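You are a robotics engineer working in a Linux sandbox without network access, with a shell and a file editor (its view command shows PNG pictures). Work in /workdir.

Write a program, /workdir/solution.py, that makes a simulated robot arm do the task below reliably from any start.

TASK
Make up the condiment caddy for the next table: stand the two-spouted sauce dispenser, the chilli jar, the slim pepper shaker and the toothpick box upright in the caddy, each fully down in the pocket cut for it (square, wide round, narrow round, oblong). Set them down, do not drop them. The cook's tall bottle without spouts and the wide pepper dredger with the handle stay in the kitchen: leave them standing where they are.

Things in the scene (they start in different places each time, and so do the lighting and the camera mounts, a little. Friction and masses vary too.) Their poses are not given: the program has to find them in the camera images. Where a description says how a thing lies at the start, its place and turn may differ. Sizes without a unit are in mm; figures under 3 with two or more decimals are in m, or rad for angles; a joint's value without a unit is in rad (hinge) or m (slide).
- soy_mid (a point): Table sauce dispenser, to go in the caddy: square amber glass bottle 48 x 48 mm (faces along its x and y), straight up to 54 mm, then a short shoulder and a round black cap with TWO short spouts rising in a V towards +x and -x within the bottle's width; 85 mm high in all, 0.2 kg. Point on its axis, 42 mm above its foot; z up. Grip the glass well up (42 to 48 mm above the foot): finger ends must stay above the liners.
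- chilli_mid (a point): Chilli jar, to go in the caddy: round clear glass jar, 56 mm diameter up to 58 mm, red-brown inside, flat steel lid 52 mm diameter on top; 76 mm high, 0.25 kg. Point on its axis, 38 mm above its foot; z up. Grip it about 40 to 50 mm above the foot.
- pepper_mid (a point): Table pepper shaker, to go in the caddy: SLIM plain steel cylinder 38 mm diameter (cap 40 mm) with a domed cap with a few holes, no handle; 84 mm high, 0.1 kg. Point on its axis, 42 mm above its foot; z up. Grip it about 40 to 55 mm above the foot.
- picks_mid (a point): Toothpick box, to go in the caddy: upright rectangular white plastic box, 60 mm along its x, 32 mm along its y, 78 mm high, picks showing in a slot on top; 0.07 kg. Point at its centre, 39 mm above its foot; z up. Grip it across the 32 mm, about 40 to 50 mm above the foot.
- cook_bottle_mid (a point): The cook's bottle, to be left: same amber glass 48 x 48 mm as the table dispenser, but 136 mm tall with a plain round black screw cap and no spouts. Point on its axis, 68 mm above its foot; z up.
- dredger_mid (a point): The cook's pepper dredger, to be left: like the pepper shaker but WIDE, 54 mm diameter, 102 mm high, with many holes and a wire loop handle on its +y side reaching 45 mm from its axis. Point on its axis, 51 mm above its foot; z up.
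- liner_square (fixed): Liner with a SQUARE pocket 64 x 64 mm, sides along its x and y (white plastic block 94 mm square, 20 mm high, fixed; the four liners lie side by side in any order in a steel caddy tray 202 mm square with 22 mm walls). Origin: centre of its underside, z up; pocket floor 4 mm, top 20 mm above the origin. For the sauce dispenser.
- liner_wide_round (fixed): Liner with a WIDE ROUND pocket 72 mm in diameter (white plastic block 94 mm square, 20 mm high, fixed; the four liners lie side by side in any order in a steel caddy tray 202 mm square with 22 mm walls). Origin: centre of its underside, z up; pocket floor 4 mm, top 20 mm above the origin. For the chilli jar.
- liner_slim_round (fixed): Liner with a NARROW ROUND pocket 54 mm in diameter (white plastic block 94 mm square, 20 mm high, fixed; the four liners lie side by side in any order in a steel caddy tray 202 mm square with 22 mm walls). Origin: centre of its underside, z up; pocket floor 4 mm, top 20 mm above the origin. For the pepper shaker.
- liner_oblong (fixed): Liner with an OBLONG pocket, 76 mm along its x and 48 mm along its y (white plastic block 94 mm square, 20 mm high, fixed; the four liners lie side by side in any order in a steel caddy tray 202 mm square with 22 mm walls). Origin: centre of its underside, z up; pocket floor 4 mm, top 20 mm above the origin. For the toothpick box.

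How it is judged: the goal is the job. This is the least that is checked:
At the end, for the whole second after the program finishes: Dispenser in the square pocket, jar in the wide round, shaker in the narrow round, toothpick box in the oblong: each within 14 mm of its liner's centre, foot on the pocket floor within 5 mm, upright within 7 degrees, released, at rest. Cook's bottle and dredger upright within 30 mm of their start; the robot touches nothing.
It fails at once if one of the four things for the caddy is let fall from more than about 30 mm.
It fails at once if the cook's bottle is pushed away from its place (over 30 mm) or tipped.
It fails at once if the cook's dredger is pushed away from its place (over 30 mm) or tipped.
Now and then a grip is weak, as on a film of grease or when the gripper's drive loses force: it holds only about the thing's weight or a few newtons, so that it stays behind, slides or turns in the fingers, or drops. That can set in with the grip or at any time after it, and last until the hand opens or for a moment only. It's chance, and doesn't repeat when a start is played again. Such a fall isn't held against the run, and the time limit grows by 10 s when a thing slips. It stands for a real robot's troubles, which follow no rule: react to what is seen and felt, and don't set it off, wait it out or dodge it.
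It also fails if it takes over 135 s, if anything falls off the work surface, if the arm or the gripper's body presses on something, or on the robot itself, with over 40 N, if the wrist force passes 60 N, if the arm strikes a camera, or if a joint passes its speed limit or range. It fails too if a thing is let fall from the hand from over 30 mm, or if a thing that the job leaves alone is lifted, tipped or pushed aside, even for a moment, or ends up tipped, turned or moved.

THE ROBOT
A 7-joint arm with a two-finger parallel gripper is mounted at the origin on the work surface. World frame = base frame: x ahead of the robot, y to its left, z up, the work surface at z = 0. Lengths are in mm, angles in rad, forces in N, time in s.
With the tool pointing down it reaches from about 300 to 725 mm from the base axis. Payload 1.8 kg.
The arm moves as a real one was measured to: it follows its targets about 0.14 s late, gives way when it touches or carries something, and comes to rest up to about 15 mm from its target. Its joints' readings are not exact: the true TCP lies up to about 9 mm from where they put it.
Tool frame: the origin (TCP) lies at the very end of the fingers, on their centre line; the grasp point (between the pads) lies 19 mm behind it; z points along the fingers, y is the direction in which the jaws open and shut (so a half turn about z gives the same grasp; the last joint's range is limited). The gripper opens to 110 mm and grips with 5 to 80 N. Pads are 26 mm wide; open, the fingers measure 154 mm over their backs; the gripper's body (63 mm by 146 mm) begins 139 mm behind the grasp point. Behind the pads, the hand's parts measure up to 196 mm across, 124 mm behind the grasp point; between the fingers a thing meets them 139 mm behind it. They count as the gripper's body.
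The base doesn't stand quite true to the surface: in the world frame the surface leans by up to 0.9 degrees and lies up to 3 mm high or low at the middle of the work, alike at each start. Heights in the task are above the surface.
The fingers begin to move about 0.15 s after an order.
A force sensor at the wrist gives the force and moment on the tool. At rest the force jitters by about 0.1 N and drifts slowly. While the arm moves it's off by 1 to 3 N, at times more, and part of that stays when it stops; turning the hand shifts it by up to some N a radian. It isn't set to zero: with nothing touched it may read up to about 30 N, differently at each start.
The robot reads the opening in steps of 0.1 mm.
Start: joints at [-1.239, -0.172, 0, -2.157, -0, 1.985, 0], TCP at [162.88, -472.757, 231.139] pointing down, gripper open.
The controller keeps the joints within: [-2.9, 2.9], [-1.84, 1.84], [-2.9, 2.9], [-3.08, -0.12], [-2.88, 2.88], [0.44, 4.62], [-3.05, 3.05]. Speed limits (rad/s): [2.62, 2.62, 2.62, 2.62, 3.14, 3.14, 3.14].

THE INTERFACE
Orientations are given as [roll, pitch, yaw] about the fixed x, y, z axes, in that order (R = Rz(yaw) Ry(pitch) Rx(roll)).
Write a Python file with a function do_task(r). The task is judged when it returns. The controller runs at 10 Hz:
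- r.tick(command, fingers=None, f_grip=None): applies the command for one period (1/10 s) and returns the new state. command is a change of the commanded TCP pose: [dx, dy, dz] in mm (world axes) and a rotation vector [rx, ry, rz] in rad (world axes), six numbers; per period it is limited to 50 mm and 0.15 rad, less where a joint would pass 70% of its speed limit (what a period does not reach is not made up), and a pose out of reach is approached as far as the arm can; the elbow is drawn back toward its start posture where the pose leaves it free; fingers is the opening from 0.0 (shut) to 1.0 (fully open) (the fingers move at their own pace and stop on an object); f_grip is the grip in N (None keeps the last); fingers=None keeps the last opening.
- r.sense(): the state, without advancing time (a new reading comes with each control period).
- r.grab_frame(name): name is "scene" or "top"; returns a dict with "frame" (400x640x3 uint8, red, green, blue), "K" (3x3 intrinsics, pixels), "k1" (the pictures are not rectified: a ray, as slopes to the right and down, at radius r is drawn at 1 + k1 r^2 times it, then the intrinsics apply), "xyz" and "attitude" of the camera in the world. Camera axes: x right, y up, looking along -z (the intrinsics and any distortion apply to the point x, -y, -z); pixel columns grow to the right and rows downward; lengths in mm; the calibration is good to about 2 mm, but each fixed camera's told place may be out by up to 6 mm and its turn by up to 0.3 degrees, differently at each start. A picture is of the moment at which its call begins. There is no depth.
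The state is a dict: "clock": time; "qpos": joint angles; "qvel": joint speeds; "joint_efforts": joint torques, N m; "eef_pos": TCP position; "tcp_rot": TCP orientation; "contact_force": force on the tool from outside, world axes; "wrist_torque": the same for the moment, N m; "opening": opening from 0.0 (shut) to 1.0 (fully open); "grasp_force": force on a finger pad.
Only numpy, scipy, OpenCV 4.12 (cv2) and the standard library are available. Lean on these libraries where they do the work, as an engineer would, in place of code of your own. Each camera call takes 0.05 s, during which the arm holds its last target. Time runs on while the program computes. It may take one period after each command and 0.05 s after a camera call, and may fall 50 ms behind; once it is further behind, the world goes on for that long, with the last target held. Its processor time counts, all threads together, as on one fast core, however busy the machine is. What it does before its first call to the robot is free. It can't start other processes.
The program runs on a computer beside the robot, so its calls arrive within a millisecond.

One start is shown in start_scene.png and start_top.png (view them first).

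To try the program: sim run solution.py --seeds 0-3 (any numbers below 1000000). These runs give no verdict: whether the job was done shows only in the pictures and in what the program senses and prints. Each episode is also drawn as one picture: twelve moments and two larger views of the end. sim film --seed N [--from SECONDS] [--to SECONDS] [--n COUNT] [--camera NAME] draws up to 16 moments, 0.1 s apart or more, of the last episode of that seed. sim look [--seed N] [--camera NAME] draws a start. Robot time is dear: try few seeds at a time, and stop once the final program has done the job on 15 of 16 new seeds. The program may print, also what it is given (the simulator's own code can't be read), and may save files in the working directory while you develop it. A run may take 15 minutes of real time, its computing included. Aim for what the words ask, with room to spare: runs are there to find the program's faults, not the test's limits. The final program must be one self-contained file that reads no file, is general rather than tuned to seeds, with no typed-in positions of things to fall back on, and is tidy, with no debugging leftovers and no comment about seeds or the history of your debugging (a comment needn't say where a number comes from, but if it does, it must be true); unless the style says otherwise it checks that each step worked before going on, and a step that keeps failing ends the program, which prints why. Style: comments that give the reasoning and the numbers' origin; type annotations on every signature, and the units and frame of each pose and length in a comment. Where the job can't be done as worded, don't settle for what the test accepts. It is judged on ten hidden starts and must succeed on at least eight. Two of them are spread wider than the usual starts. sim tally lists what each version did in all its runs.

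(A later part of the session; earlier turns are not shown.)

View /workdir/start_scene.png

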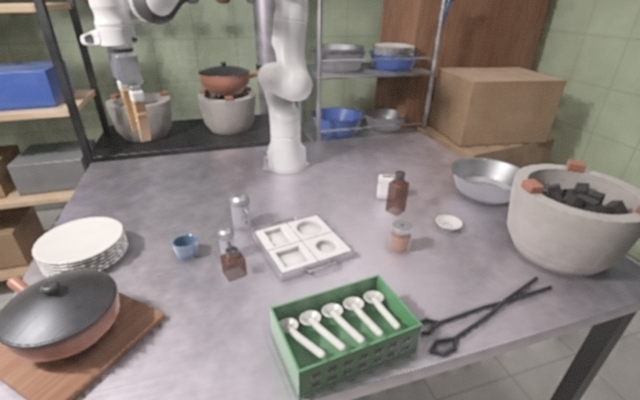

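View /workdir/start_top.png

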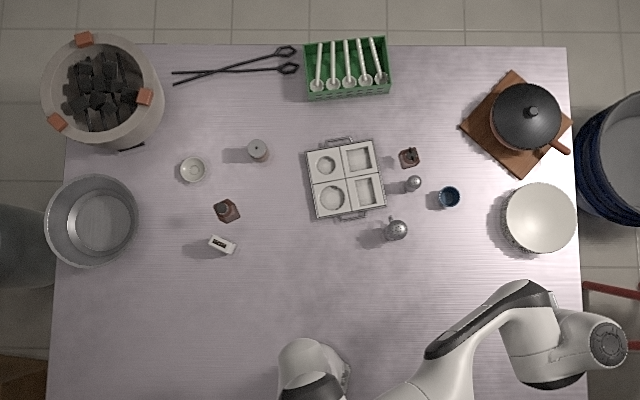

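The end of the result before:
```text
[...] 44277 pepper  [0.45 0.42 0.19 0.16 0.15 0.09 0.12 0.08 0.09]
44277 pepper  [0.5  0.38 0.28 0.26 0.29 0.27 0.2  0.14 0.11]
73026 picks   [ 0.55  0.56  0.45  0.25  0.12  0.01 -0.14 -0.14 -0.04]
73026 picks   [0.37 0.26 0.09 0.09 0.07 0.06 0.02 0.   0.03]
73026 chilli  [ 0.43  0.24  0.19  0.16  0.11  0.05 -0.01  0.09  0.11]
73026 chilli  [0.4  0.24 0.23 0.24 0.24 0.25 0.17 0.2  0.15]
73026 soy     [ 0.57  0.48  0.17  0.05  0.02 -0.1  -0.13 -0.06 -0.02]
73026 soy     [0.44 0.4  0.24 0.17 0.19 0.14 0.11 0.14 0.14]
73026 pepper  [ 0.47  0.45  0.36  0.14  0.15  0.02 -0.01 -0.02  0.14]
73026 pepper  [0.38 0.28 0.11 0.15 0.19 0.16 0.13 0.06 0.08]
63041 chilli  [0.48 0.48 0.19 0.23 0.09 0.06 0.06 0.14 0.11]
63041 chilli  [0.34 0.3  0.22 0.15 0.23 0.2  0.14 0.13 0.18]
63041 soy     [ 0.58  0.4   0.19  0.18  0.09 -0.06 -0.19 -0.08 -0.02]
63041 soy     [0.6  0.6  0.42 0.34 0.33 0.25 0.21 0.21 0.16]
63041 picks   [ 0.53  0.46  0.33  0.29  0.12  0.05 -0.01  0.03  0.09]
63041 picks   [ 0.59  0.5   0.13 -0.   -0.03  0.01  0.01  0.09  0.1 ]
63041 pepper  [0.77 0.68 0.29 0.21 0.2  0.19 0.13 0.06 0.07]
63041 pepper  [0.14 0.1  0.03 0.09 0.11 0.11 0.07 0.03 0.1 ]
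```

```bash
cd /workdir; python3 - <<'E'
s=open('p1.py').read()
s=s.replace('''class Failure(Exception):
    """A step keeps failing; the message says why."""
''','''class Failure(Exception):
    """The job cannot be finished; the message says why."""


class Setback(Exception):
    """A step went wrong in a way that a fresh look and another try may mend."""
''')
s=s.replace("from dataclasses import dataclass, field","from dataclasses import dataclass, field, replace")
s=s.replace('''0 if it is round

''','''0 if it is round
    shoulder: float = np.inf  # height above which it is at least 10 mm narrower all round
    lying: bool = False  # then the origin is under its middle, and its top faces along +x

''',1)
s=s.replace('''    "cook_bottle": bottle(101, 110, 134, 136),''','''    "cook_bottle": replace(bottle(101, 110, 134, 136), shoulder=114),''')
s=s.replace('''# ----------------------------------------------------------------------------------- cameras''','''def toppled(shape: Shape) -> list[Shape]:
    """The ways in which `shape` can lie on its side: one, or two if it is oblong."""
    def lay(spin: float, thick: float, wide: float) -> Shape:
        def tip(points: Array) -> Array:
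            x, y, z = (points @ turn(spin).T).T
            return np.c_[z - shape.size[2] / 2, y, thick / 2 - x]

        # Colours stay, and so do marks within a rim; a glint or a dark top does not.
        tints = [(c, w, tip(p)) for c, w, p in shape.tints if c == WARM or shape.rims]
        return Shape([tip(p) for p in shape.solids], [tip(p) for p in shape.rims], tints,
                     (shape.size[2], wide, thick), 2 * np.pi, lying=True)

    length, width = shape.size[:2]
    return [lay(0, length, width)] + ([lay(np.pi / 2, width, length)] if length != width else [])


@dataclass
class Find:
    """A shape at a pose, and how well it matched there."""
    shape: Shape
    pose: Array
    score: float = 0.0


# ----------------------------------------------------------------------------------- cameras''')
s=s.replace('''    parts = [trace(seen(rim), spacing) for rim in shape.rims]
''','''    # The top of a lying thing shows only to a camera that it faces.
    sight = camera.xyz - origin
    top_shows = not shape.lying or R[:, 0] @ sight > 0.3 * np.linalg.norm(sight)
    parts = [trace(seen(rim), spacing) for rim in shape.rims if top_shows]
''')
s=s.replace('''    for channel, weight, points in shape.tints:
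        weights = np.zeros((len(points), 4))
        weights[:, channel] = weight / len(points)
        parts.append((seen(points), weights))
''','''    parts += [tint(seen(points), channel, weight) for channel, weight, points in shape.tints
              if top_shows or channel == WARM]
''')
s=s.replace('''def outline(''','''def tint(pixels: Array, channel: int, weight: float) -> tuple[Array, Array]:
    """Pixels, and the weights that add `weight` times their mean in one channel to a score."""
    return pixels, np.tile(np.eye(4)[channel] * weight / len(pixels), (len(pixels), 1))


def outline(''')
s=s.replace('''    return Template(np.vstack([p for p, _ in parts]), np.vstack([w for _, w in parts]))
''','''    return Template.of(parts)
''')
s=s.replace('''    def scores(self, cues''','''    @staticmethod
    def of(parts: list[tuple[Array, Array]]) -> Template:
        """Template made of several (pixels, weights)."""
        return Template(np.vstack([pixels for pixels, _ in parts]), np.vstack([weights for _, weights in parts]))

    def score(self, cues: Array) -> float:
        """Match with the feature picture `cues` where it stands."""
        return float(self.scores(cues, np.zeros((1, 2)))[0])

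    def scores(self, cues''')
s=s.replace('''

def turn(yaw''','''

def hand_points(opening: float) -> Array:
    """Points (mm, tool frame) on the faces of the fingers when they are `opening` mm apart."""
    back = np.linspace(0, FINGER_BACK[-1], 12)
    outer = opening / 2 + np.interp(back, FINGER_BACK, FINGER_THICKNESS)
    return np.array([(x, side * y, -z) for z, edge in zip(back, outer) for y in (opening / 2, edge)
                     for side in (-1, 1) for x in (-PAD_WIDTH / 2, 0, PAD_WIDTH / 2)])


def turn(yaw''')
s=s.replace("# The seams between","HANDLES = Shape(size=(252, 90, 34), period=np.pi)  # room for the tray's two handles, from pictures\n# The seams between")
open('p1.py','w').write(s)

s=open('p2.py').read()
s=s.replace('''@dataclass
class Find:
    """A shape matched at a pose."""
    shape: Shape
    pose: Array
    score: float


NOTHING_THERE = 0.45  # what bare table and shadows score in both pictures together


''','')
s=s.replace('''serves, mm
''','''serves, mm
NOTHING_THERE = 0.45  # about what bare table and shadows score in both pictures together
''')
s=s.replace('''        self.cues: dict[str, Array] = {}
''','''        self.cues: dict[str, Array] = {}
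        self.first_cues: dict[str, Array] = {}  # from before anything was moved
''')
s=s.replace('''        log = np.log(pictures''','''        self.first_cues = self.first_cues or self.cues
        log = np.log(pictures''')
s=s.replace('''float(self.template("top", shape, pose).scores(self.cues["top"], np.zeros((1, 2)))[0])''','''self.template("top", shape, pose).score(self.cues["top"])''')
a=s.index("        warm = np.eye(4)");b=s.index("        # What was there")
s=s[:a]+'''        tips = Template.of([(edge[near], weights[near] / near.sum()), tint(inside, WARM, 0.6), tint(outside, WARM, -0.6)])
'''+s[b:]
s=s.replace('''    def side_match(self, shape: Shape, pose: Array, slack: float) -> tuple[Array, float]:
        """Best shift within `slack` (pixels) of `shape` at `pose` in the scene picture, and its score."""
        return best_shift(self.template("scene", shape, pose), self.cues["scene"], slack)

''','')
s=s.replace('''        return Find(shape, pose, score + 0.7 * self.side_match(shape, pose, 1.5)[1] - max(clutter - 0.15, 0))
''','''        side_score = best_shift(self.template("scene", shape, pose), self.cues["scene"], 1.5)[1]
        return Find(shape, pose, score + 0.7 * side_score - max(clutter - 0.15, 0))

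    def rate_newcomer(self, shape: Shape, pose: Array) -> Find:
        """Like `rate` for a thing that was not there at first: whatever matched then already does not count."""
        find = self.rate(shape, pose)
        before = [self.template(name, shape, find.pose).score(cues) for name, cues in self.first_cues.items()]
        return replace(find, score=find.score - np.maximum(before, 0) @ [0.7, 0.5])
''')
s=s.replace('''    def clutter_map(''','''    def has_slid(self, shape: Shape, foot: Array, yaw: float, fingers: Array) -> bool:
        """Whether the scene camera sees a held thing hang well below `foot` (mm, world).

        `yaw` (rad) is the thing's, and `fingers` holds world points (mm) for each of the two fingers.
        """
        camera = self.calibration.cameras["scene"]
        cues = features(self.photograph("scene", 1)) - 0.6 * self.cues["scene"]
        hulls = [outline(camera.project(points)) for points in fingers]
        scores = []
        for drop in range(0, 57, 7):
            whole = make_template(camera, shape, turn(yaw), foot - [0, 0, drop], 1.0).edges_only()
            shows = np.max([depth_inside(hull, whole.pixels) for hull in hulls], 0) < -1
            if shows.sum() < 8:
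                return False
            part = Template(whole.pixels[shows], whole.weights[shows] * len(shows) / shows.sum())
            scores.append(best_shift(part, cues, 1.0)[1])
        return max(scores[2:]) > max(0.3, max(scores[:2]) + 0.1)

    def clutter_map(''')
open('p2.py','w').write(s)

s=open('p3.py').read()
s=s[:s.index("# ------------------------------------------------------------------------------------ planning")]
s+='''# ------------------------------------------------------------------------------------ planning

GRASP_HEIGHT = 45.0  # of the grasp point above an item's foot, within the advice for all four, mm
PAD_BACK = 19.0  # from the TCP back to the grasp point, mm
TIP_HEIGHT = GRASP_HEIGHT - PAD_BACK  # of the TCP above the foot, mm
WIDE_GAP = 13.0  # between an item and each open finger where there is room, mm


def clearance(points: Array, others: list[Find]) -> float:
    """Least distance (mm) between points (x, y, height above the table) and the things `others`."""
    def distances(other: Find) -> Array:
        above = points[:, 2] - other.pose[3]
        level = distance_to(other.shape, other.pose, points) + 10 * (above > other.shape.shoulder)
        return np.maximum(level, above - other.shape.size[2])

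    return float(min((distances(other).min() for other in others), default=np.inf))


def half_turns_off(angle: float) -> float:
    """`angle` (rad) less whole half turns, which leave a grasp the same."""
    return (angle + np.pi / 2) % np.pi - np.pi / 2


def bearing(point: Array) -> float:
    """Direction (rad) of a world point from the base axis."""
    return float(np.arctan2(point[1], point[0]))


def wrist_angles(now: Rotation, yaws: list[float], places: list[Array]) -> tuple[float, ...]:
    """Tool yaws (rad, world) for a pick and a place, give or take half turns, that need least turning.

    With the tool down, the last joint stands at about the place's bearing less the yaw; it is kept
    well inside its range. Turning with an item in the hand counts double.
    """
    present = bearing(now.apply([1.0, 0, 0]))
    choices = [[y for y in yaw + np.pi * np.arange(-4, 5) if abs(bearing(place) - y) < 2.3]
               for yaw, place in zip(yaws, places)]
    return min(itertools.product(*choices), key=lambda pair: abs(pair[0] - present) + 2 * abs(pair[1] - pair[0]))


@dataclass
class Grasp:
    """A way to have the hand round a standing item."""
    yaw: float  # of the tool's x axis, rad, world
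    width: float  # of the item between the pads, mm
    gap: float  # between the item and each open finger, mm
    merit: float  # mainly the free room round the fingers, mm


class Layout:
    """Where everything is, and the choices that follow from it."""

    def __init__(self, calibration: Calibration, caddy: Array, pockets: dict[str, Array],
                 things: dict[str, Find], clutter: Array) -> None:
        self.calibration, self.caddy, self.pockets = calibration, caddy, pockets
        self.things, self.clutter = things, clutter
        # The pictures do not say which two sides have the handles, so all four get the room.
        self.tray = [Find(CADDY, caddy), Find(HANDLES, caddy), Find(HANDLES, caddy + [0, 0, np.pi / 2, 0])]

    def on_caddy(self, pose: Array) -> bool:
        """Whether a pose lies over the caddy."""
        return distance_to(CADDY, self.caddy, pose[None])[0] < 0

    def resting_height(self, name: str, shape: Shape, pose: Array) -> float:
        """Height above the table (mm) of whatever the item `name` would rest on at `pose`."""
        for owner, pocket in self.pockets.items():
            fits = owner == name or shape.radius < np.abs(POCKETS[owner][:, :2]).max(0).min()
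            if fits and not shape.lying and apart(pose, pocket) < 14:
                return POCKET_FLOOR
        return LINER_TOP if self.on_caddy(pose) else 0.0

    def is_home(self, name: str) -> bool:
        """Whether the item `name` stands in its pocket."""
        find = self.things[name]
        return not find.shape.lying and apart(find.pose, self.pockets[name]) < 12

    def others(self, name: str, moved: frozenset[str] = frozenset()) -> list[Find]:
        """Every thing but `name`, once those in `moved` have gone to their pockets."""
        return [Find(SHAPES[other], self.pockets[other]) if other in moved else find
                for other, find in self.things.items() if other != name]

    def unknown_room(self, points: Array) -> float:
        """Least distance (mm) from points (x, y, height) to the edges of clutter that has no model."""
        pixels = self.calibration.cameras["top"].project(points)
        return 2.8 * float(sample(self.clutter, pixels).min())  # a pixel covers about 2.8 mm

    def grasps(self, name: str, pose: Array, others: list[Find]) -> list[Grasp]:
        """The ways to have the hand round the item `name` standing at `pose`."""
        shape, foot = SHAPES[name], np.r_[pose[:2], pose[3]]
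        blocked = clearance(ring(min(shape.size[:2]) - 8, 5) + foot, others) < 0
        grasps = []
        for i, yaw in enumerate(pose[2] + np.linspace(0, np.pi, 2 if shape.period else 12, endpoint=False)):
            width = shape.size[(i + 1) % 2]
            points = pointing_down(yaw).apply(hand_points(width)) + foot + [0, 0, TIP_HEIGHT]
            room = clearance(points, others + ([] if self.on_caddy(pose) else self.tray))
            unknown = self.unknown_room(points[points[:, 2] < 120])  # may be only a shadow, so it counts less
            # The room is shared between the inside and the outside of the fingers.
            gap = float(np.clip(min(room, max(unknown, 16)) / 2, 5, WIDE_GAP))
            grasps.append(Grasp(yaw, width, gap, min(room, 34) + 0.4 * min(unknown, 30) - 100 * blocked))
        return grasps

    def next_move(self) -> tuple[str, Grasp, Grasp]:
        """The item to move now, with its two grasps, from the order whose tightest moments have most room."""
        def tightness(grasp: Grasp) -> float:
            return float(np.exp(-grasp.merit / 6))

        @functools.cache
        def best(moved: frozenset[str], name: str) -> tuple[float, Grasp, Grasp]:
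            others, narrow = self.others(name, moved), min(SHAPES[name].size[:2])
            pairs = itertools.product(self.grasps(name, self.things[name].pose, others),
                                      self.grasps(name, self.pockets[name], others))
            # Turning costs a little. The box is gripped the long way only if there is hardly room otherwise.
            return min(((tightness(take) + tightness(put) + 0.001 * abs(half_turns_off(take.yaw - put.yaw))
                         + 0.03 * (take.width > narrow), take, put)
                        for take, put in pairs if take.width == put.width), key=lambda choice: choice[0])

        orders = itertools.permutations(name for name in POCKETS if not self.is_home(name))
        name = min(orders, key=lambda order: sum(best(frozenset(order[:i]), n)[0] for i, n in enumerate(order)))[0]
        return name, *best(frozenset(), name)[1:]

    def carry_height(self, name: str, width: float, yaws: tuple[float, ...]) -> float:
        """Lowest height (mm) of the item's foot at which it and the hand pass everything by 20 mm."""
        shape, start, end = SHAPES[name], self.things[name].pose, self.pockets[name]
        load = np.vstack([hand_points(width)] + [ring(2 * shape.radius, TIP_HEIGHT - z)[::2] for z in (0, 40)])
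        swept = np.vstack([pointing_down(yaws[0] + share * (yaws[1] - yaws[0])).apply(load)
                           + [*(start + share * (end - start))[:2], TIP_HEIGHT]
                           for share in np.linspace(0, 1, int(apart(start, end) / 12) + 6)])
        # At least high enough for the fingers to come off an item that stays behind, and so to notice.
        height = start[3] + max(shape.size[2] - TIP_HEIGHT + 4, 56)
        while height < SAFE_HEIGHT and clearance(swept + [0, 0, height], self.others(name)) < 20:
            height += 5
        return height

    def room_at(self, name: str, xy: Array, hand: Array) -> float:
        """Free room (mm) for the item `name` standing on the table at `xy` with the hand's points about it."""
        points = np.vstack([hand, ring(2 * SHAPES[name].radius, 0)[::2]]) + [*xy, 0]
        low = points[points[:, 2] < 120]
        return min(clearance(points, self.others(name) + self.tray), self.unknown_room(low) + 10)


# ----------------------------------------------------------------------------------- the job

MAX_SETBACKS = 5
PICK_LEAN = 0.45  # rad from upright at which a lying item is gripped; it is stood up at the complement


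class Job:
    """The task itself: survey, move the items, look again, and mend what went wrong."""

    def __init__(self, robot: Any) -> None:
        self.eyes = Eyes(robot)
        self.calibration = self.eyes.calibration
        self.arm = Arm(robot, self.calibration)
        self.layout = self.survey()
        self.at_first = dict(self.layout.things)
        self.in_hand: str | None = None
        self.held = 0.0  # opening when the present grip was made, mm

    # Looking.

    def survey(self) -> Layout:
        """Find everything and calibrate, in turns, since each needs the other."""
        eyes, calibration = self.eyes, self.calibration
        eyes.look()
        caddy = eyes.find_caddy()
        eyes.add_landmark(CADDY, caddy, LINER_TOP, 9.0)
        calibration.solve()
        things = eyes.find_things(caddy)
        for name in (*POCKETS, "cook_bottle"):
            if name not in things:
                raise Failure(f"cannot find {name}")
            eyes.add_landmark(SHAPES[name], things[name].pose, 0.6 * SHAPES[name].size[2], 2.5)
        things["caddy"] = Find(CADDY, caddy)
        # The poses change with the calibration; the places in the top picture do not.
        pixels = [calibration.cameras["top"].project(calibration.on_table(find.pose[:2], find.shape.size[2] / 2))
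                  for find in things.values()]
        self.show_fingers()
        calibration.solve()
        for find, pixel in zip(things.values(), pixels):
            find.pose[:2] = calibration.from_top(pixel, find.shape.size[2] / 2)[:2]
        clutter = eyes.clutter_map(list(things.values()))
        caddy = eyes.refine(CADDY, things.pop("caddy").pose)[0]
        return Layout(calibration, caddy, eyes.find_pockets(caddy), things, clutter)

    def show_fingers(self) -> None:
        """Show the shut fingers to both cameras at places spread over the working range."""
        arm, seen = self.arm, {"top": 0, "scene": 0}
        arm.jaws = 0.0
        # Leaning sideways brings the tips out from under the arm for the top camera.
        for swing, lean in ((-0.45, 0.8), (0.0, 0.8), (0.35, -0.8)):
            arm.move(turn(swing) @ [540.0, 0, SAFE_HEIGHT + 15], Rotation.from_euler("xz", [lean, swing]) * pointing_down(0))
            arm.hold(2)
            arm.come_to_rest()
            shots = [(name, arm.robot.sense(), self.eyes.photograph(name, 2)) for name in seen]
            for name, state, picture in shots:
                seen[name] += self.eyes.add_sighting(name, state, picture)
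        if not all(seen.values()):
            raise Failure("the cameras cannot see the fingers")

    def review(self) -> None:
        """Swing the arm out of the view, and check every item against where it should be."""
        arm = self.arm
        if arm.goal[2] < SAFE_HEIGHT - 10:
            arm.move(np.r_[arm.goal[:2], SAFE_HEIGHT], speed=250, gain=DESCENT_GAIN)
        swing = np.copysign(1.3, arm.goal[1])
        arm.move(turn(swing) @ [430.0, 0, 260.0], pointing_down(swing - np.clip(arm.state["qpos"][6], -1.5, 1.5)))
        arm.hold(1)
        self.eyes.look()
        things = self.layout.things
        checked = {name: self.match(name, SHAPES[name], things[name].pose) for name in POCKETS}
        lost = [name for name, find in checked.items()
                if find.score < 0.6 * self.at_first[name].score or apart(find.pose, things[name].pose) > 10]
        print('review', {n: (round(f.score, 2), round(self.at_first[n].score, 2), (f.pose - things[n].pose)[:2].round(1).tolist()) for n, f in checked.items()}, lost)
        for name in POCKETS:
            things.pop(name)
        things.update({name: find for name, find in checked.items() if name not in lost})
        for name in lost:
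            things[name] = self.search(name, checked[name])

    def match(self, name: str, shape: Shape, pose: Array) -> Find:
        """Match the item `name`, standing or lying, near `pose` in the latest pictures."""
        pose = np.r_[pose[:3], self.layout.resting_height(name, shape, pose)]
        if apart(pose, self.at_first[name].pose) < 25 and not shape.lying:
            return self.eyes.rate(shape, pose)
        return self.eyes.rate_newcomer(shape, pose)

    def search(self, name: str, expected: Find) -> Find:
        """Look everywhere for an item that may have been dropped; `expected` is the match where it should be."""
        finds = [expected]
        for shape in (SHAPES[name], *toppled(SHAPES[name])):
            peaks = [peak for peak in self.eyes.peaks(shape, 20, step=5.0, only_new=True)
                     if all(apart(peak, other.pose) > 30 for other in self.layout.things.values())][:4]
            # Which end of a lying item is the top shows only on a close look.
            finds += [self.match(name, shape, peak + [0, 0, flip, 0]) for peak in peaks
                      for flip in ((0, np.pi) if shape.lying else (0,))]
        best = max(finds, key=lambda find: find.score)
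        print('search', name, [(f.shape.size, f.pose.round(1).tolist(), round(f.score, 2)) for f in sorted(finds, key=lambda f: -f.score)[:4]])
        if best.score < NOTHING_THERE:
            raise Failure(f"{name} is nowhere to be seen")
        return best

    # Gripping.

    def check_hold(self) -> None:
        """Raise if the opening shows that the item has slid to a narrower part or is gone."""
        if abs(self.arm.opening - self.held) > 3:
            raise Setback(f"{self.in_hand} slipped in the fingers")

    def check_grip(self) -> None:
        """Like `check_hold`, and also raise if the fingers have lost their force."""
        self.check_hold()
        if self.arm.state["grasp_force"] < GRIP / 2:
            raise Setback(f"the grip on {self.in_hand} went weak")

    def close_in(self, name: str, tcp: Array, width: float) -> None:
        """Go down to `tcp` (mm, world) round the item `name`, which is `width` mm wide, and grip it."""
        arm = self.arm
        free = arm.state["contact_force"]

        def unhindered() -> None:
            if np.linalg.norm(arm.state["contact_force"] - free) > 9:
                raise Setback(f"the fingers met something on the way down to {name}")

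        arm.move(tcp, speed=80, watch=unhindered, gain=DESCENT_GAIN)
        arm.settle(2, 2.5, unhindered)
        arm.set_jaws(width - 6)
        arm.jaws, self.in_hand = 0.0, name
        arm.hold(3)
        self.held = arm.opening
        print(' held', round(self.held, 1), (arm.tcp - arm.goal).round(1), round(arm.state['grasp_force'], 1))
        if not -8 < self.held - width < 4:  # the pads give by 2 to 3 mm
            raise Setback(f"the fingers closed to {self.held:.0f} mm on {name}")

    def release(self, opening: float) -> None:
        """Open the fingers to `opening` (mm) and check that they have let go."""
        self.arm.set_jaws(opening)
        self.in_hand = None
        for _ in range(10):
            self.arm.hold(1)
            if self.arm.opening > opening - 3:
                return
        raise Failure("the fingers do not open")

    def lift(self, name: str, grasp: Grasp, height: float) -> float:
        """Grip the item below and raise its foot to `height` (mm); returns the TCP's height above the foot.

        While the item is still over its place, a poor grip is mended by putting it down and gripping anew.
        """
        arm, pose = self.arm, self.layout.things[name].pose
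        foot = self.calibration.on_table(pose[:2], pose[3])
        for _ in range(3):
            self.close_in(name, foot + [0, 0, TIP_HEIGHT], grasp.width)
            tips = arm.tcp[2] - foot[2]
            try:
                self.check_grip()
                arm.move(foot + [0, 0, height - pose[3] + tips], speed=200, watch=self.check_grip)
                arm.come_to_rest()
                points = hand_points(self.held)
                fingers = np.array([arm.orientation.apply(points[side * points[:, 1] > 0]) for side in (1, -1)])
                if self.eyes.has_slid(SHAPES[name], arm.tcp - [0, 0, tips], pose[2], fingers + arm.tcp):
                    raise Setback(f"{name} slid down in the fingers")
                return tips
            except Setback as setback:
                arm.come_to_rest()
                if arm.opening < 12:
                    raise
                print(f"Gripping again: {setback}")
                arm.lower_until_touch(foot[2] + tips - 2)
                self.release(grasp.width + 2 * grasp.gap)
        raise Setback(f"no firm grip on {name}")

    # Moving things.

    def transfer(self, name: str, take: Grasp, put: Grasp) -> None:
        """Move a standing item into its pocket."""
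        arm, layout, point = self.arm, self.layout, self.calibration.on_table
        start, end = layout.things[name].pose, layout.pockets[name]
        yaws = wrist_angles(arm.goal_turn, [take.yaw, put.yaw], [start, end])
        height = layout.carry_height(name, take.width, yaws)
        print(name, start.round(1).tolist(), end.round(1).tolist(), [round(float(v), 1) for g in (take, put) for v in (g.width, g.gap, g.merit)], round(height), round(arm.state["clock"], 1))

        arm.jaws = take.width + 2 * take.gap
        arm.move(point(start[:2], SAFE_HEIGHT), pointing_down(yaws[0]))
        arm.settle(15, 15)
        arm.move(point(start[:2], start[3] + SHAPES[name].size[2] + 16), gain=DESCENT_GAIN)
        arm.settle(take.gap / 2, 10)
        tips = self.lift(name, take, height)

        arm.move(point(end[:2], height + tips), pointing_down(yaws[1]), 280, self.check_hold)
        arm.settle(10, 15, self.check_hold)
        # From here on, it is best put down where it is going, however it is held.
        arm.move(point(end[:2], LINER_TOP + 16 + tips), speed=150, gain=DESCENT_GAIN)
        arm.settle(2.5, 6)
        layout.things[name] = Find(SHAPES[name], end)
        seated = self.seat(point(end[:2], POCKET_FLOOR + tips))
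        self.release(put.width + 2 * put.gap)
        arm.move(np.r_[arm.goal[:2], SAFE_HEIGHT], speed=250, gain=DESCENT_GAIN)
        if not seated:
            raise Setback(f"{name} was not felt to reach the floor of its pocket")

    def seat(self, seated: Array) -> bool:
        """Lower the held item into its pocket; True if it got down to the TCP position `seated` (mm, world).

        A stop about 16 mm short is either the pocket's rim or an item that has slid down in the
        fingers. Trying a little to each side finds the pocket in the first case; in the second,
        the item is already on the floor when the tries come back to the middle.
        """
        arm = self.arm
        for i, offset in enumerate(((0, 0), (6, 0), (0, 6), (-6, 0), (0, -6), (0, 0))):
            if i:
                arm.move(arm.goal + [0, 0, 7])
                arm.move(np.r_[seated[:2] + offset, arm.goal[2]], gain=DESCENT_GAIN)
                arm.settle(3, 4)
            arm.lower_until_touch(seated[2] - 7)
            short = arm.tcp[2] - seated[2]
            print(' touched', round(short, 1), (arm.tcp - arm.goal).round(1), round(arm.opening - self.held, 1))
            if not 10 < short < 22:
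                break
        return short <= 10 and abs(arm.opening - self.held) < 3

    def put_down_nearby(self) -> None:
        """After a setback, stand whatever is still in the hand on the nearest free piece of table."""
        arm, layout, name = self.arm, self.layout, self.in_hand
        arm.come_to_rest()
        if name is None or arm.opening < 12:
            self.in_hand = None
            return
        here, origin = arm.tcp, layout.things[name].pose
        width = max(self.held, arm.opening)
        hand = arm.orientation.apply(hand_points(width + 16)) + [0, 0, TIP_HEIGHT]
        spots = sorted(here[:2] + square_grid(150, 25), key=lambda xy: apart(xy, here))
        spot = next((xy for xy in spots if apart(xy, origin) < 10
                     or (within_reach(xy, -100) and layout.room_at(name, xy, hand) > 12)), origin[:2])
        base = layout.resting_height(name, SHAPES[name], spot)
        if apart(spot, here) > 5:  # it may hang lower than it should, so go higher to move it
            arm.move(np.r_[here[:2], here[2] + 45], speed=120)
            arm.move(np.r_[spot, arm.goal[2]], speed=150)
            arm.settle(8, 15)
        # It cannot hang from the fingers by more than its height.
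        clear = self.calibration.on_table(spot, base + SHAPES[name].size[2] + 10)
        if arm.goal[2] > clear[2]:
            arm.move(clear, speed=120, gain=DESCENT_GAIN)
        arm.lower_until_touch(self.calibration.on_table(spot, base + 12)[2])
        self.release(width + 16)
        layout.things[name] = Find(SHAPES[name], np.r_[spot, origin[2], base])

    def stand_up(self, name: str) -> None:
        """Pick up a lying item with the hand leaning towards its top, turn it upright and stand it on the table."""
        arm, layout, point = self.arm, self.layout, self.calibration.on_table
        find = layout.things[name]
        (length, width, thick), axes = find.shape.size, turn(find.pose[2])
        middle = point(find.pose[:2], find.pose[3] + thick / 2)
        foot = middle - length / 2 * axes[:, 0]
        level = pointing_down(bearing(middle) + half_turns_off(find.pose[2] - bearing(middle)))
        leaning = Rotation.from_rotvec(PICK_LEAN * axes[:, 1]) * level
        # The fingers reach as far past the item's axis as leaves their lower corners 6 mm above the table.
        past = min(PAD_BACK, (thick / 2 - 6 - PAD_WIDTH / 2 * np.sin(PICK_LEAN)) / np.cos(PICK_LEAN))
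        tcp = foot + GRASP_HEIGHT * axes[:, 0] + leaning.apply([0, 0, past])
        room = clearance(leaning.apply(hand_points(width)) + tcp, layout.others(name))
        if room < 3:
            raise Failure(f"{name} lies too close to other things to be picked up")

        arm.jaws = width + 2 * np.clip(room / 2, 4, WIDE_GAP)
        arm.move(np.r_[tcp[:2], SAFE_HEIGHT], level)
        arm.move(arm.goal, leaning)
        arm.settle(15, 15)
        arm.move(tcp + [0, 0, thick + 10], gain=DESCENT_GAIN)
        arm.settle(4, 10)
        self.close_in(name, tcp, width)
        foot_in_hand = leaning.inv().apply(foot - arm.tcp)  # mm, tool frame
        arm.move(np.r_[tcp[:2], SAFE_HEIGHT + 30], speed=200, watch=self.check_hold)

        # It is stood up with the hand leaning sideways, which keeps the wrist off its limits and its
        # singularity, wherever the item, the hand and the wrist behind it have most room.
        upright = Rotation.from_rotvec(-np.pi / 2 * axes[:, 1]) * leaning
        wrist = np.vstack([ring(200, -back)[::2] for back in range(160, 420, 50)]) * [0.6, 1, 1]  # tool frame
        hand = np.vstack([hand_points(width + 2 * WIDE_GAP), wrist]) - foot_in_hand
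        options = []
        for reach, swing, side in itertools.product((380, 430, 490, 560), np.arange(-0.8, 0.81, 0.2), (-1, 1)):
            spin = Rotation.from_euler("z", swing + side * np.pi / 2 - find.pose[2])
            spot = turn(swing)[:2, 0] * reach
            merit = min(layout.room_at(name, spot, (spin * upright).apply(hand)), 45) - apart(spot, tcp) / 40
            options.append((merit, spot, spin))
        _, spot, spin = max(options, key=lambda option: option[0])
        tcp = point(spot) - (spin * upright).apply(foot_in_hand)
        print(' stand', spot.round(), _, past, room)
        # By way of the hand pointing down along the bearing, so that the last joint turns the short way.
        arm.move(np.r_[(arm.goal[:2] + tcp[:2]) / 2, arm.goal[2]], pointing_down((bearing(tcp) + bearing(foot)) / 2),
                 watch=self.check_hold)
        arm.move(np.r_[tcp[:2], arm.goal[2]], spin * upright, watch=self.check_hold)
        arm.settle(15, 15)
        arm.move(tcp + [0, 0, 22], speed=200, gain=DESCENT_GAIN)
        arm.settle(4, 6)
        arm.lower_until_touch(tcp[2] - 12)
        self.release(width + 2 * WIDE_GAP)
        layout.things[name] = Find(SHAPES[name], np.r_[spot, bearing(spin.apply(axes[:, 0])) + np.pi / 2 * (
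            width > thick), 0])
        arm.move(np.r_[arm.goal[:2], SAFE_HEIGHT + 30], speed=250, gain=DESCENT_GAIN)
        arm.move(arm.goal, pointing_down(bearing(spot)))

    def run(self) -> None:
        """Work until a fresh look finds all four items in their pockets."""
        layout = self.layout
        c = self.calibration
        print('cal', c.unknowns.round(1).tolist(), np.abs(c.misfits(c.unknowns)).max(1).round(1).tolist())
        for _ in range(MAX_SETBACKS + 1):
            try:
                lying = [name for name in POCKETS if layout.things[name].shape.lying]
                if lying:
                    self.stand_up(lying[0])
                while not lying and not all(map(layout.is_home, POCKETS)):
                    self.transfer(*layout.next_move())
            except Setback as setback:
                print(f"Looking again: {setback}")
                self.put_down_nearby()
            self.review()
            if all(map(layout.is_home, POCKETS)):
                print("All four items stand in their pockets.")
                return
        raise Failure("still not in place after repeated tries: " + ", ".join(itertools.filterfalse(layout.is_home, POCKETS)))


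def do_task(r: Any) -> None:
    """Make up the caddy with the robot `r`."""
    try:
        Job(r).run()
    except (Failure, Setback) as reason:
        print(f"Giving up: {reason}")
'''
open('p3.py','w').write(s)
s=open('p1.py').read().replace("import itertools","import functools\nimport itertools");open('p1.py','w').write(s)
s=open('p2.py').read()
s=s.replace('''step: float = 4.0) -> list[Array]:
        """The `count` best separate poses of `shape` in the top picture, on a grid of `step` mm."""
''','''step: float = 4.0, only_new: bool = False) -> list[Array]:
        """The `count` best separate poses of `shape` in the top picture, on a grid of `step` mm.

        With `only_new`, most of what was already in the first picture is left out.
        """
        cues = self.blurred - 0.7 * blur(self.first_cues["top"]) if only_new else self.blurred
''').replace("template.scores(self.blurred, shifts)","template.scores(cues, shifts)").replace('cv2.GaussianBlur(self.cues["top"], (0, 0), 0.6 * ZOOM)','blur(self.cues["top"])')
s=s.replace("def best_shift(",'''def blur(cues: Array) -> Array:
    """A feature picture softened so that a search on a coarse grid does not step over a match."""
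    return cv2.GaussianBlur(cues, (0, 0), 0.6 * ZOOM)


def best_shift(''')
open('p2.py','w').write(s)
E
cat > knock.py <<'E'

# dev only: topple items with the fingers before starting, to exercise the recovery
_run=Job.run
def _knock(self):
    arm,L,point=self.arm,self.layout,self.calibration.on_table
    for name in KNOCK[int(self.calibration.told['top'].xyz[0]*1000)%100000]:
        f=L.things[name];best=None
        for a in (f.pose[2]+np.arange(4)*np.pi/2 if f.shape.period else np.arange(0,6.28,.4)):
            d=turn(a)[:2,0];pts=np.array([[*(f.pose[:2]+d*t),10] for t in range(-50,150,10)])
            m=min(clearance(pts,L.others(name)+L.tray),L.unknown_room(pts)+25,60)+(15 if name=='picks' and abs(np.sin(a-f.pose[2]))>.5 else 0)-abs(np.hypot(*pts[10,:2])-520)/10
            if best is None or m>best[0]:best=(m,a,d)
        _,a,d=best;print('knock',name,round(_),round(a,2),f.pose.round(1))
        arm.jaws=0.;y=half_turns_off(a+np.pi/2);h=f.shape.size[2]-(16 if name!='soy' else 20)
        arm.move(point(f.pose[:2]-d*48,SAFE_HEIGHT),pointing_down(y));arm.settle(10,10)
        arm.move(point(f.pose[:2]-d*48,h));arm.settle(5,3)
        arm.move(point(f.pose[:2]+d*35,h),speed=300);arm.move(point(f.pose[:2]+d*35,SAFE_HEIGHT))
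    self.review();_run(self)
Job.run=_knock
KNOCK={46464:['picks'],73026:['soy','pepper'],44277:['pepper'],63041:['chilli','soy']}
E
cat p1.py p2.py p3.py wrap.py knock.py > dev.py; sim run dev.py --seeds 1-3
```

```text
seed 1: ran (89.51 s, 11.51 s of it while the program computed)
  peaks (forces smoothed over 0.04 s; joint_speed as a share of its limit): {'wrist_N': 7.34, 'joint_speed': 0.52}
  printed:
    knock picks 73 3.89 [ 497.1 -164.2    2.3    0. ]
    review {'soy': (2.1, 2.11, [0.0, 0.0]), 'chilli': (1.06, 1.07, [0.0, -2.4]), 'pepper': (1.31, 1.32, [0.0, 0.0]), 'picks': (0.09, 1.68, [-0.8, -10.8])} ['picks']
    search picks [((60, 32, 78), [454.1, -200.9, 2.3, 0.0], np.float64(1.55)), ((60, 32, 78), [447.9, -198.3, 2.3, 0.0], np.float64(1.19)), ((78, 32, 60), [450.3, -197.5, 8.6, 0.0], np.float64(0.65)), ((78, 32, 60), [462.9, -210.1, 8.6, 0.0], np.float64(0.62))]
    cal [0.5, -0.6, 0.9, -1.1, -0.8, 0.0, -0.5, 0.4, 0.6, -0.1, 0.8, -0.2, 0.1, 0.8, 0.1, -1.4, -0.7, -0.9, -0.0, -0.5, 0.3, 0.6] [0.2, 0.3, 0.4, 0.1, 0.1, 0.1, 0.1, 0.8, 0.0, 1.4, 0.3, 0.3]
    pepper [675.0, 162.9, 0.0, 0.0] [464.7, 133.1, 1.9, 6.0] [40.0, 8.0, 20.4, 40.0, 13.0, 44.7] 62 22.8
     held 35.9 [0.5 0.3 1.1] 30.0
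     touched -0.0 [3.6 2.  0.2] 0.0
    soy [522.9, 413.4, 0.8, 0.0] [494.4, 41.8, 0.3, 6.0] [48.0, 11.5, 43.2, 48.0, 8.0, 40.4] 113 40.2
     held 45.8 [ 1.8 -0.7  1.6] 30.0
     touched 1.1 [ 1.6  0.3 -0. ] 0.0
    chilli [349.8, 403.5, 0.0, 0.0] [585.7, 71.5, 0.3, 6.0] [56.0, 8.0, 34.1, 56.0, 8.0, 34.0] 111 53.8
     held 52.4 [0.9 0.4 1. ] 30.0
     touched 2.9 [1.2 1.9 0.2] 0.0
    picks [454.1, -200.9, 2.3, 0.0] [556.0, 162.8, 0.3, 6.0] [32.0, 13.0, 45.3, 32.0, 10.6, 30.9] 111 67.6
     held 30.5 [ 0.8 -0.1  1. ] 30.0
    Gripping again: the grip on picks went weak
     held 30.5 [ 0.4  1.1 -0.3] 30.0
     touched 0.4 [ 1.5 -1.2 -0. ] 0.0
    review {'soy': (np.float64(1.76), 2.11, [1.2, 4.8]), 'chilli': (np.float64(0.85), 1.07, [2.0, 3.6]), 'pepper': (np.float64(0.47), 1.32, [-7.6, 4.4]), 'picks': (np.float64(1.41), 1.68, [3.2, -1.2])} ['pepper']
    search pepper [((40, 40, 84), [468.5, 134.3, 0.0, 6.0], np.float64(0.6)), ((40, 40, 84), [457.1, 137.5, 1.9, 6.0], np.float64(0.47)), ((84, 40, 40), [580.3, 174.7, 0.3, 22.0], np.float64(0.4)), ((84, 40, 40), [488.1, 145.9, 0.2, 22.0], np.float64(0.35))]
    All four items stand in their pockets.
    log 46464
seed 2: ran (86.25 s, 11.15 s of it while the program computed)
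  peaks (forces smoothed over 0.04 s; joint_speed as a share of its limit): {'wrist_N': 7.76, 'joint_speed': 0.68}
  printed:
    knock pepper 30 6.0 [ 529.5 -326.6    0.     0. ]
    review {'soy': (1.91, 2.02, [0.0, 0.0]), 'chilli': (1.12, 1.2, [-2.0, -0.4]), 'pepper': (0.16, 0.93, [5.2, -0.8]), 'picks': (1.97, 2.02, [0.0, 0.0])} ['pepper']
    search pepper [((40, 40, 84), [587.9, -340.7, 0.0, 0.0], np.float64(1.01)), ((84, 40, 40), [600.3, -352.9, 2.2, 0.0], np.float64(0.36)), ((84, 40, 40), [580.5, -342.3, 5.8, 0.0], np.float64(0.35)), ((84, 40, 40), [601.5, -358.5, 5.4, 0.0], np.float64(0.29))]
    cal [-0.2, 0.0, -0.1, 0.1, 0.3, 0.3, 1.5, -0.1, 0.2, -0.9, -0.3, -0.4, -0.1, 0.5, -0.1, -1.3, -0.8, -0.7, -0.0, -0.1, 0.4, 0.4] [0.2, 0.2, 0.2, 1.4, 0.2, 0.1, 0.5, 1.6, 0.7, 0.9, 0.1, 0.0]
    chilli [451.1, 207.3, 0.0, 0.0] [563.2, -182.4, 1.3, 6.0] [56.0, 8.0, 37.1, 56.0, 8.0, 36.6] 121 22.4
     held 53.2 [1.2 0.2 0. ] 30.0
     touched 2.4 [1.4 1.3 0. ] 0.0
    picks [680.5, -187.8, 0.9, 0.0] [471.2, -155.1, 2.9, 6.0] [32.0, 5.0, 11.6, 32.0, 8.0, 35.3] 106 38.6
     held 30.5 [ 0.5 -0.9  1.5] 30.0
     touched -0.4 [ 0.  -1.4  0.1] 0.0
    soy [590.2, 398.6, 0.7, 0.0] [498.5, -63.1, 2.9, 6.0] [48.0, 8.0, 34.0, 48.0, 8.0, 39.6] 123 50.9
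     held 46.1 [0.3 0.5 1.6] 29.9
     touched 0.8 [ 1.8  0.1 -0. ] 0.0
    pepper [587.9, -340.7, 0.0, 0.0] [590.5, -90.4, 2.9, 6.0] [40.0, 9.7, 41.8, 40.0, 11.0, 33.1] 102 65.4
     held 35.9 [ 0.6 -0.4  1.5] 30.0
     touched 0.2 [ 2.  -1.1  0. ] 0.0
    review {'soy': (np.float64(1.44), 2.02, [0.4, -1.2]), 'chilli': (np.float64(0.68), 1.2, [0.0, 2.4]), 'pepper': (np.float64(0.5), 0.93, [-5.2, 2.4]), 'picks': (np.float64(1.61), 2.02, [-1.6, 0.0])} ['chilli', 'pepper']
    search chilli [((76, 56, 56), [489.3, -47.5, 1.2, 22.0], np.float64(0.71)), ((56, 56, 76), [562.7, -180.1, 0.0, 6.0], np.float64(0.69)), ((56, 56, 76), [563.2, -180.0, 1.3, 6.0], np.float64(0.68)), ((56, 56, 76), [585.7, -87.9, 0.0, 22.0], np.float64(0.58))]
    search pepper [((40, 40, 84), [594.3, -94.1, 0.0, 6.0], np.float64(0.85)), ((84, 40, 40), [580.7, -88.9, 6.0, 22.0], np.float64(0.58)), ((40, 40, 84), [585.3, -88.0, 2.9, 6.0], np.float64(0.5)), ((84, 40, 40), [584.9, -116.3, 1.2, 22.0], np.float64(0.33))]
    Giving up: chilli lies too close to other things to be picked up
    log 44277
seed 3: ran (88.06 s, 10.16 s of it while the program computed)
  peaks (forces smoothed over 0.04 s; joint_speed as a share of its limit): {'wrist_N': 7.67, 'joint_speed': 0.46}
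  printed:
    knock soy 28 3.7 [ 541.9 -186.8    0.6    0. ]
    knock pepper 20 4.8 [469.6 428.3   0.    0. ]
    review {'soy': (0.42, 2.13, [-4.8, 2.8]), 'chilli': (1.02, 1.01, [0.0, 0.0]), 'pepper': (0.17, 1.4, [0.8, -1.6]), 'picks': (1.46, 1.35, [-0.4, -0.4])} ['soy', 'pepper']
    search soy [((48, 48, 85), [498.3, -212.1, 0.7, 0.0], np.float64(2.01)), ((85, 48, 48), [508.7, -226.3, 5.4, 0.0], np.float64(1.41)), ((85, 48, 48), [488.1, -198.7, 2.2, 0.0], np.float64(1.38)), ((85, 48, 48), [511.3, -202.1, 0.7, 0.0], np.float64(1.36))]
    search pepper [((40, 40, 84), [473.3, 371.1, 0.0, 0.0], np.float64(1.26)), ((84, 40, 40), [467.5, 364.9, 0.9, 0.0], np.float64(0.51)), ((84, 40, 40), [481.5, 391.7, 1.2, 0.0], np.float64(0.47)), ((84, 40, 40), [463.1, 362.1, 4.0, 0.0], np.float64(0.44))]
    cal [0.2, 0.7, -0.2, 1.0, -0.2, 0.2, 1.1, 0.1, 0.9, -0.6, 0.4, -0.5, -0.3, 0.7, -0.4, -1.4, -0.6, -0.7, 0.0, -0.3, -0.2, -0.3] [0.3, 0.4, 0.4, 0.1, 0.9, 0.2, 0.3, 1.5, 0.5, 1.1, 0.4, 0.6]
    picks [434.0, 288.4, 1.6, 0.0] [446.0, 35.6, 0.1, 6.0] [32.0, 8.0, 34.0, 32.0, 13.0, 46.0] 56 28.7
     held 30.5 [0.6 1.  0.8] 29.9
     touched -0.1 [3.4 0.1 0.2] 0.0
    chilli [569.9, -332.6, 0.0, 0.0] [451.5, -60.2, 0.1, 6.0] [56.0, 8.2, 40.5, 56.0, 8.0, 38.3] 106 45.7
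     held 53.1 [ 0.5 -0.4  1. ] 30.0
     touched 4.0 [ 2.2 -0.1 -0. ] -0.8
    soy [498.3, -212.1, 0.7, 0.0] [547.4, -54.7, 1.6, 6.0] [48.0, 8.0, 34.0, 48.0, 8.0, 34.0] 63 58.6
     held 45.8 [ 0.4 -0.8  1.3] 30.0
     touched 2.1 [ 1.1 -0.3  0. ] -0.1
    pepper [473.3, 371.1, 0.0, 0.0] [541.8, 41.1, 1.6, 6.0] [40.0, 8.0, 37.1, 40.0, 11.7, 32.9] 62 71.1
     held 35.1 [ 2.2 -1.1  1.3] 29.9
     touched -0.1 [2.4 0.5 0.2] 0.0
    review {'soy': (np.float64(1.77), 2.13, [0.8, 1.2]), 'chilli': (np.float64(0.81), 1.01, [0.0, -0.8]), 'pepper': (np.float64(0.85), 1.4, [5.2, 3.2]), 'picks': (np.float64(1.69), 1.35, [2.0, 0.8])} []
    All four items stand in their pockets.
    log 73026
seed 1 drawn, picture: /workdir/pics/film_22_1.png
seed 2 drawn, picture: /workdir/pics/film_22_2.png
seed 3 drawn, picture: /workdir/pics/film_22_3.png
3 run
```

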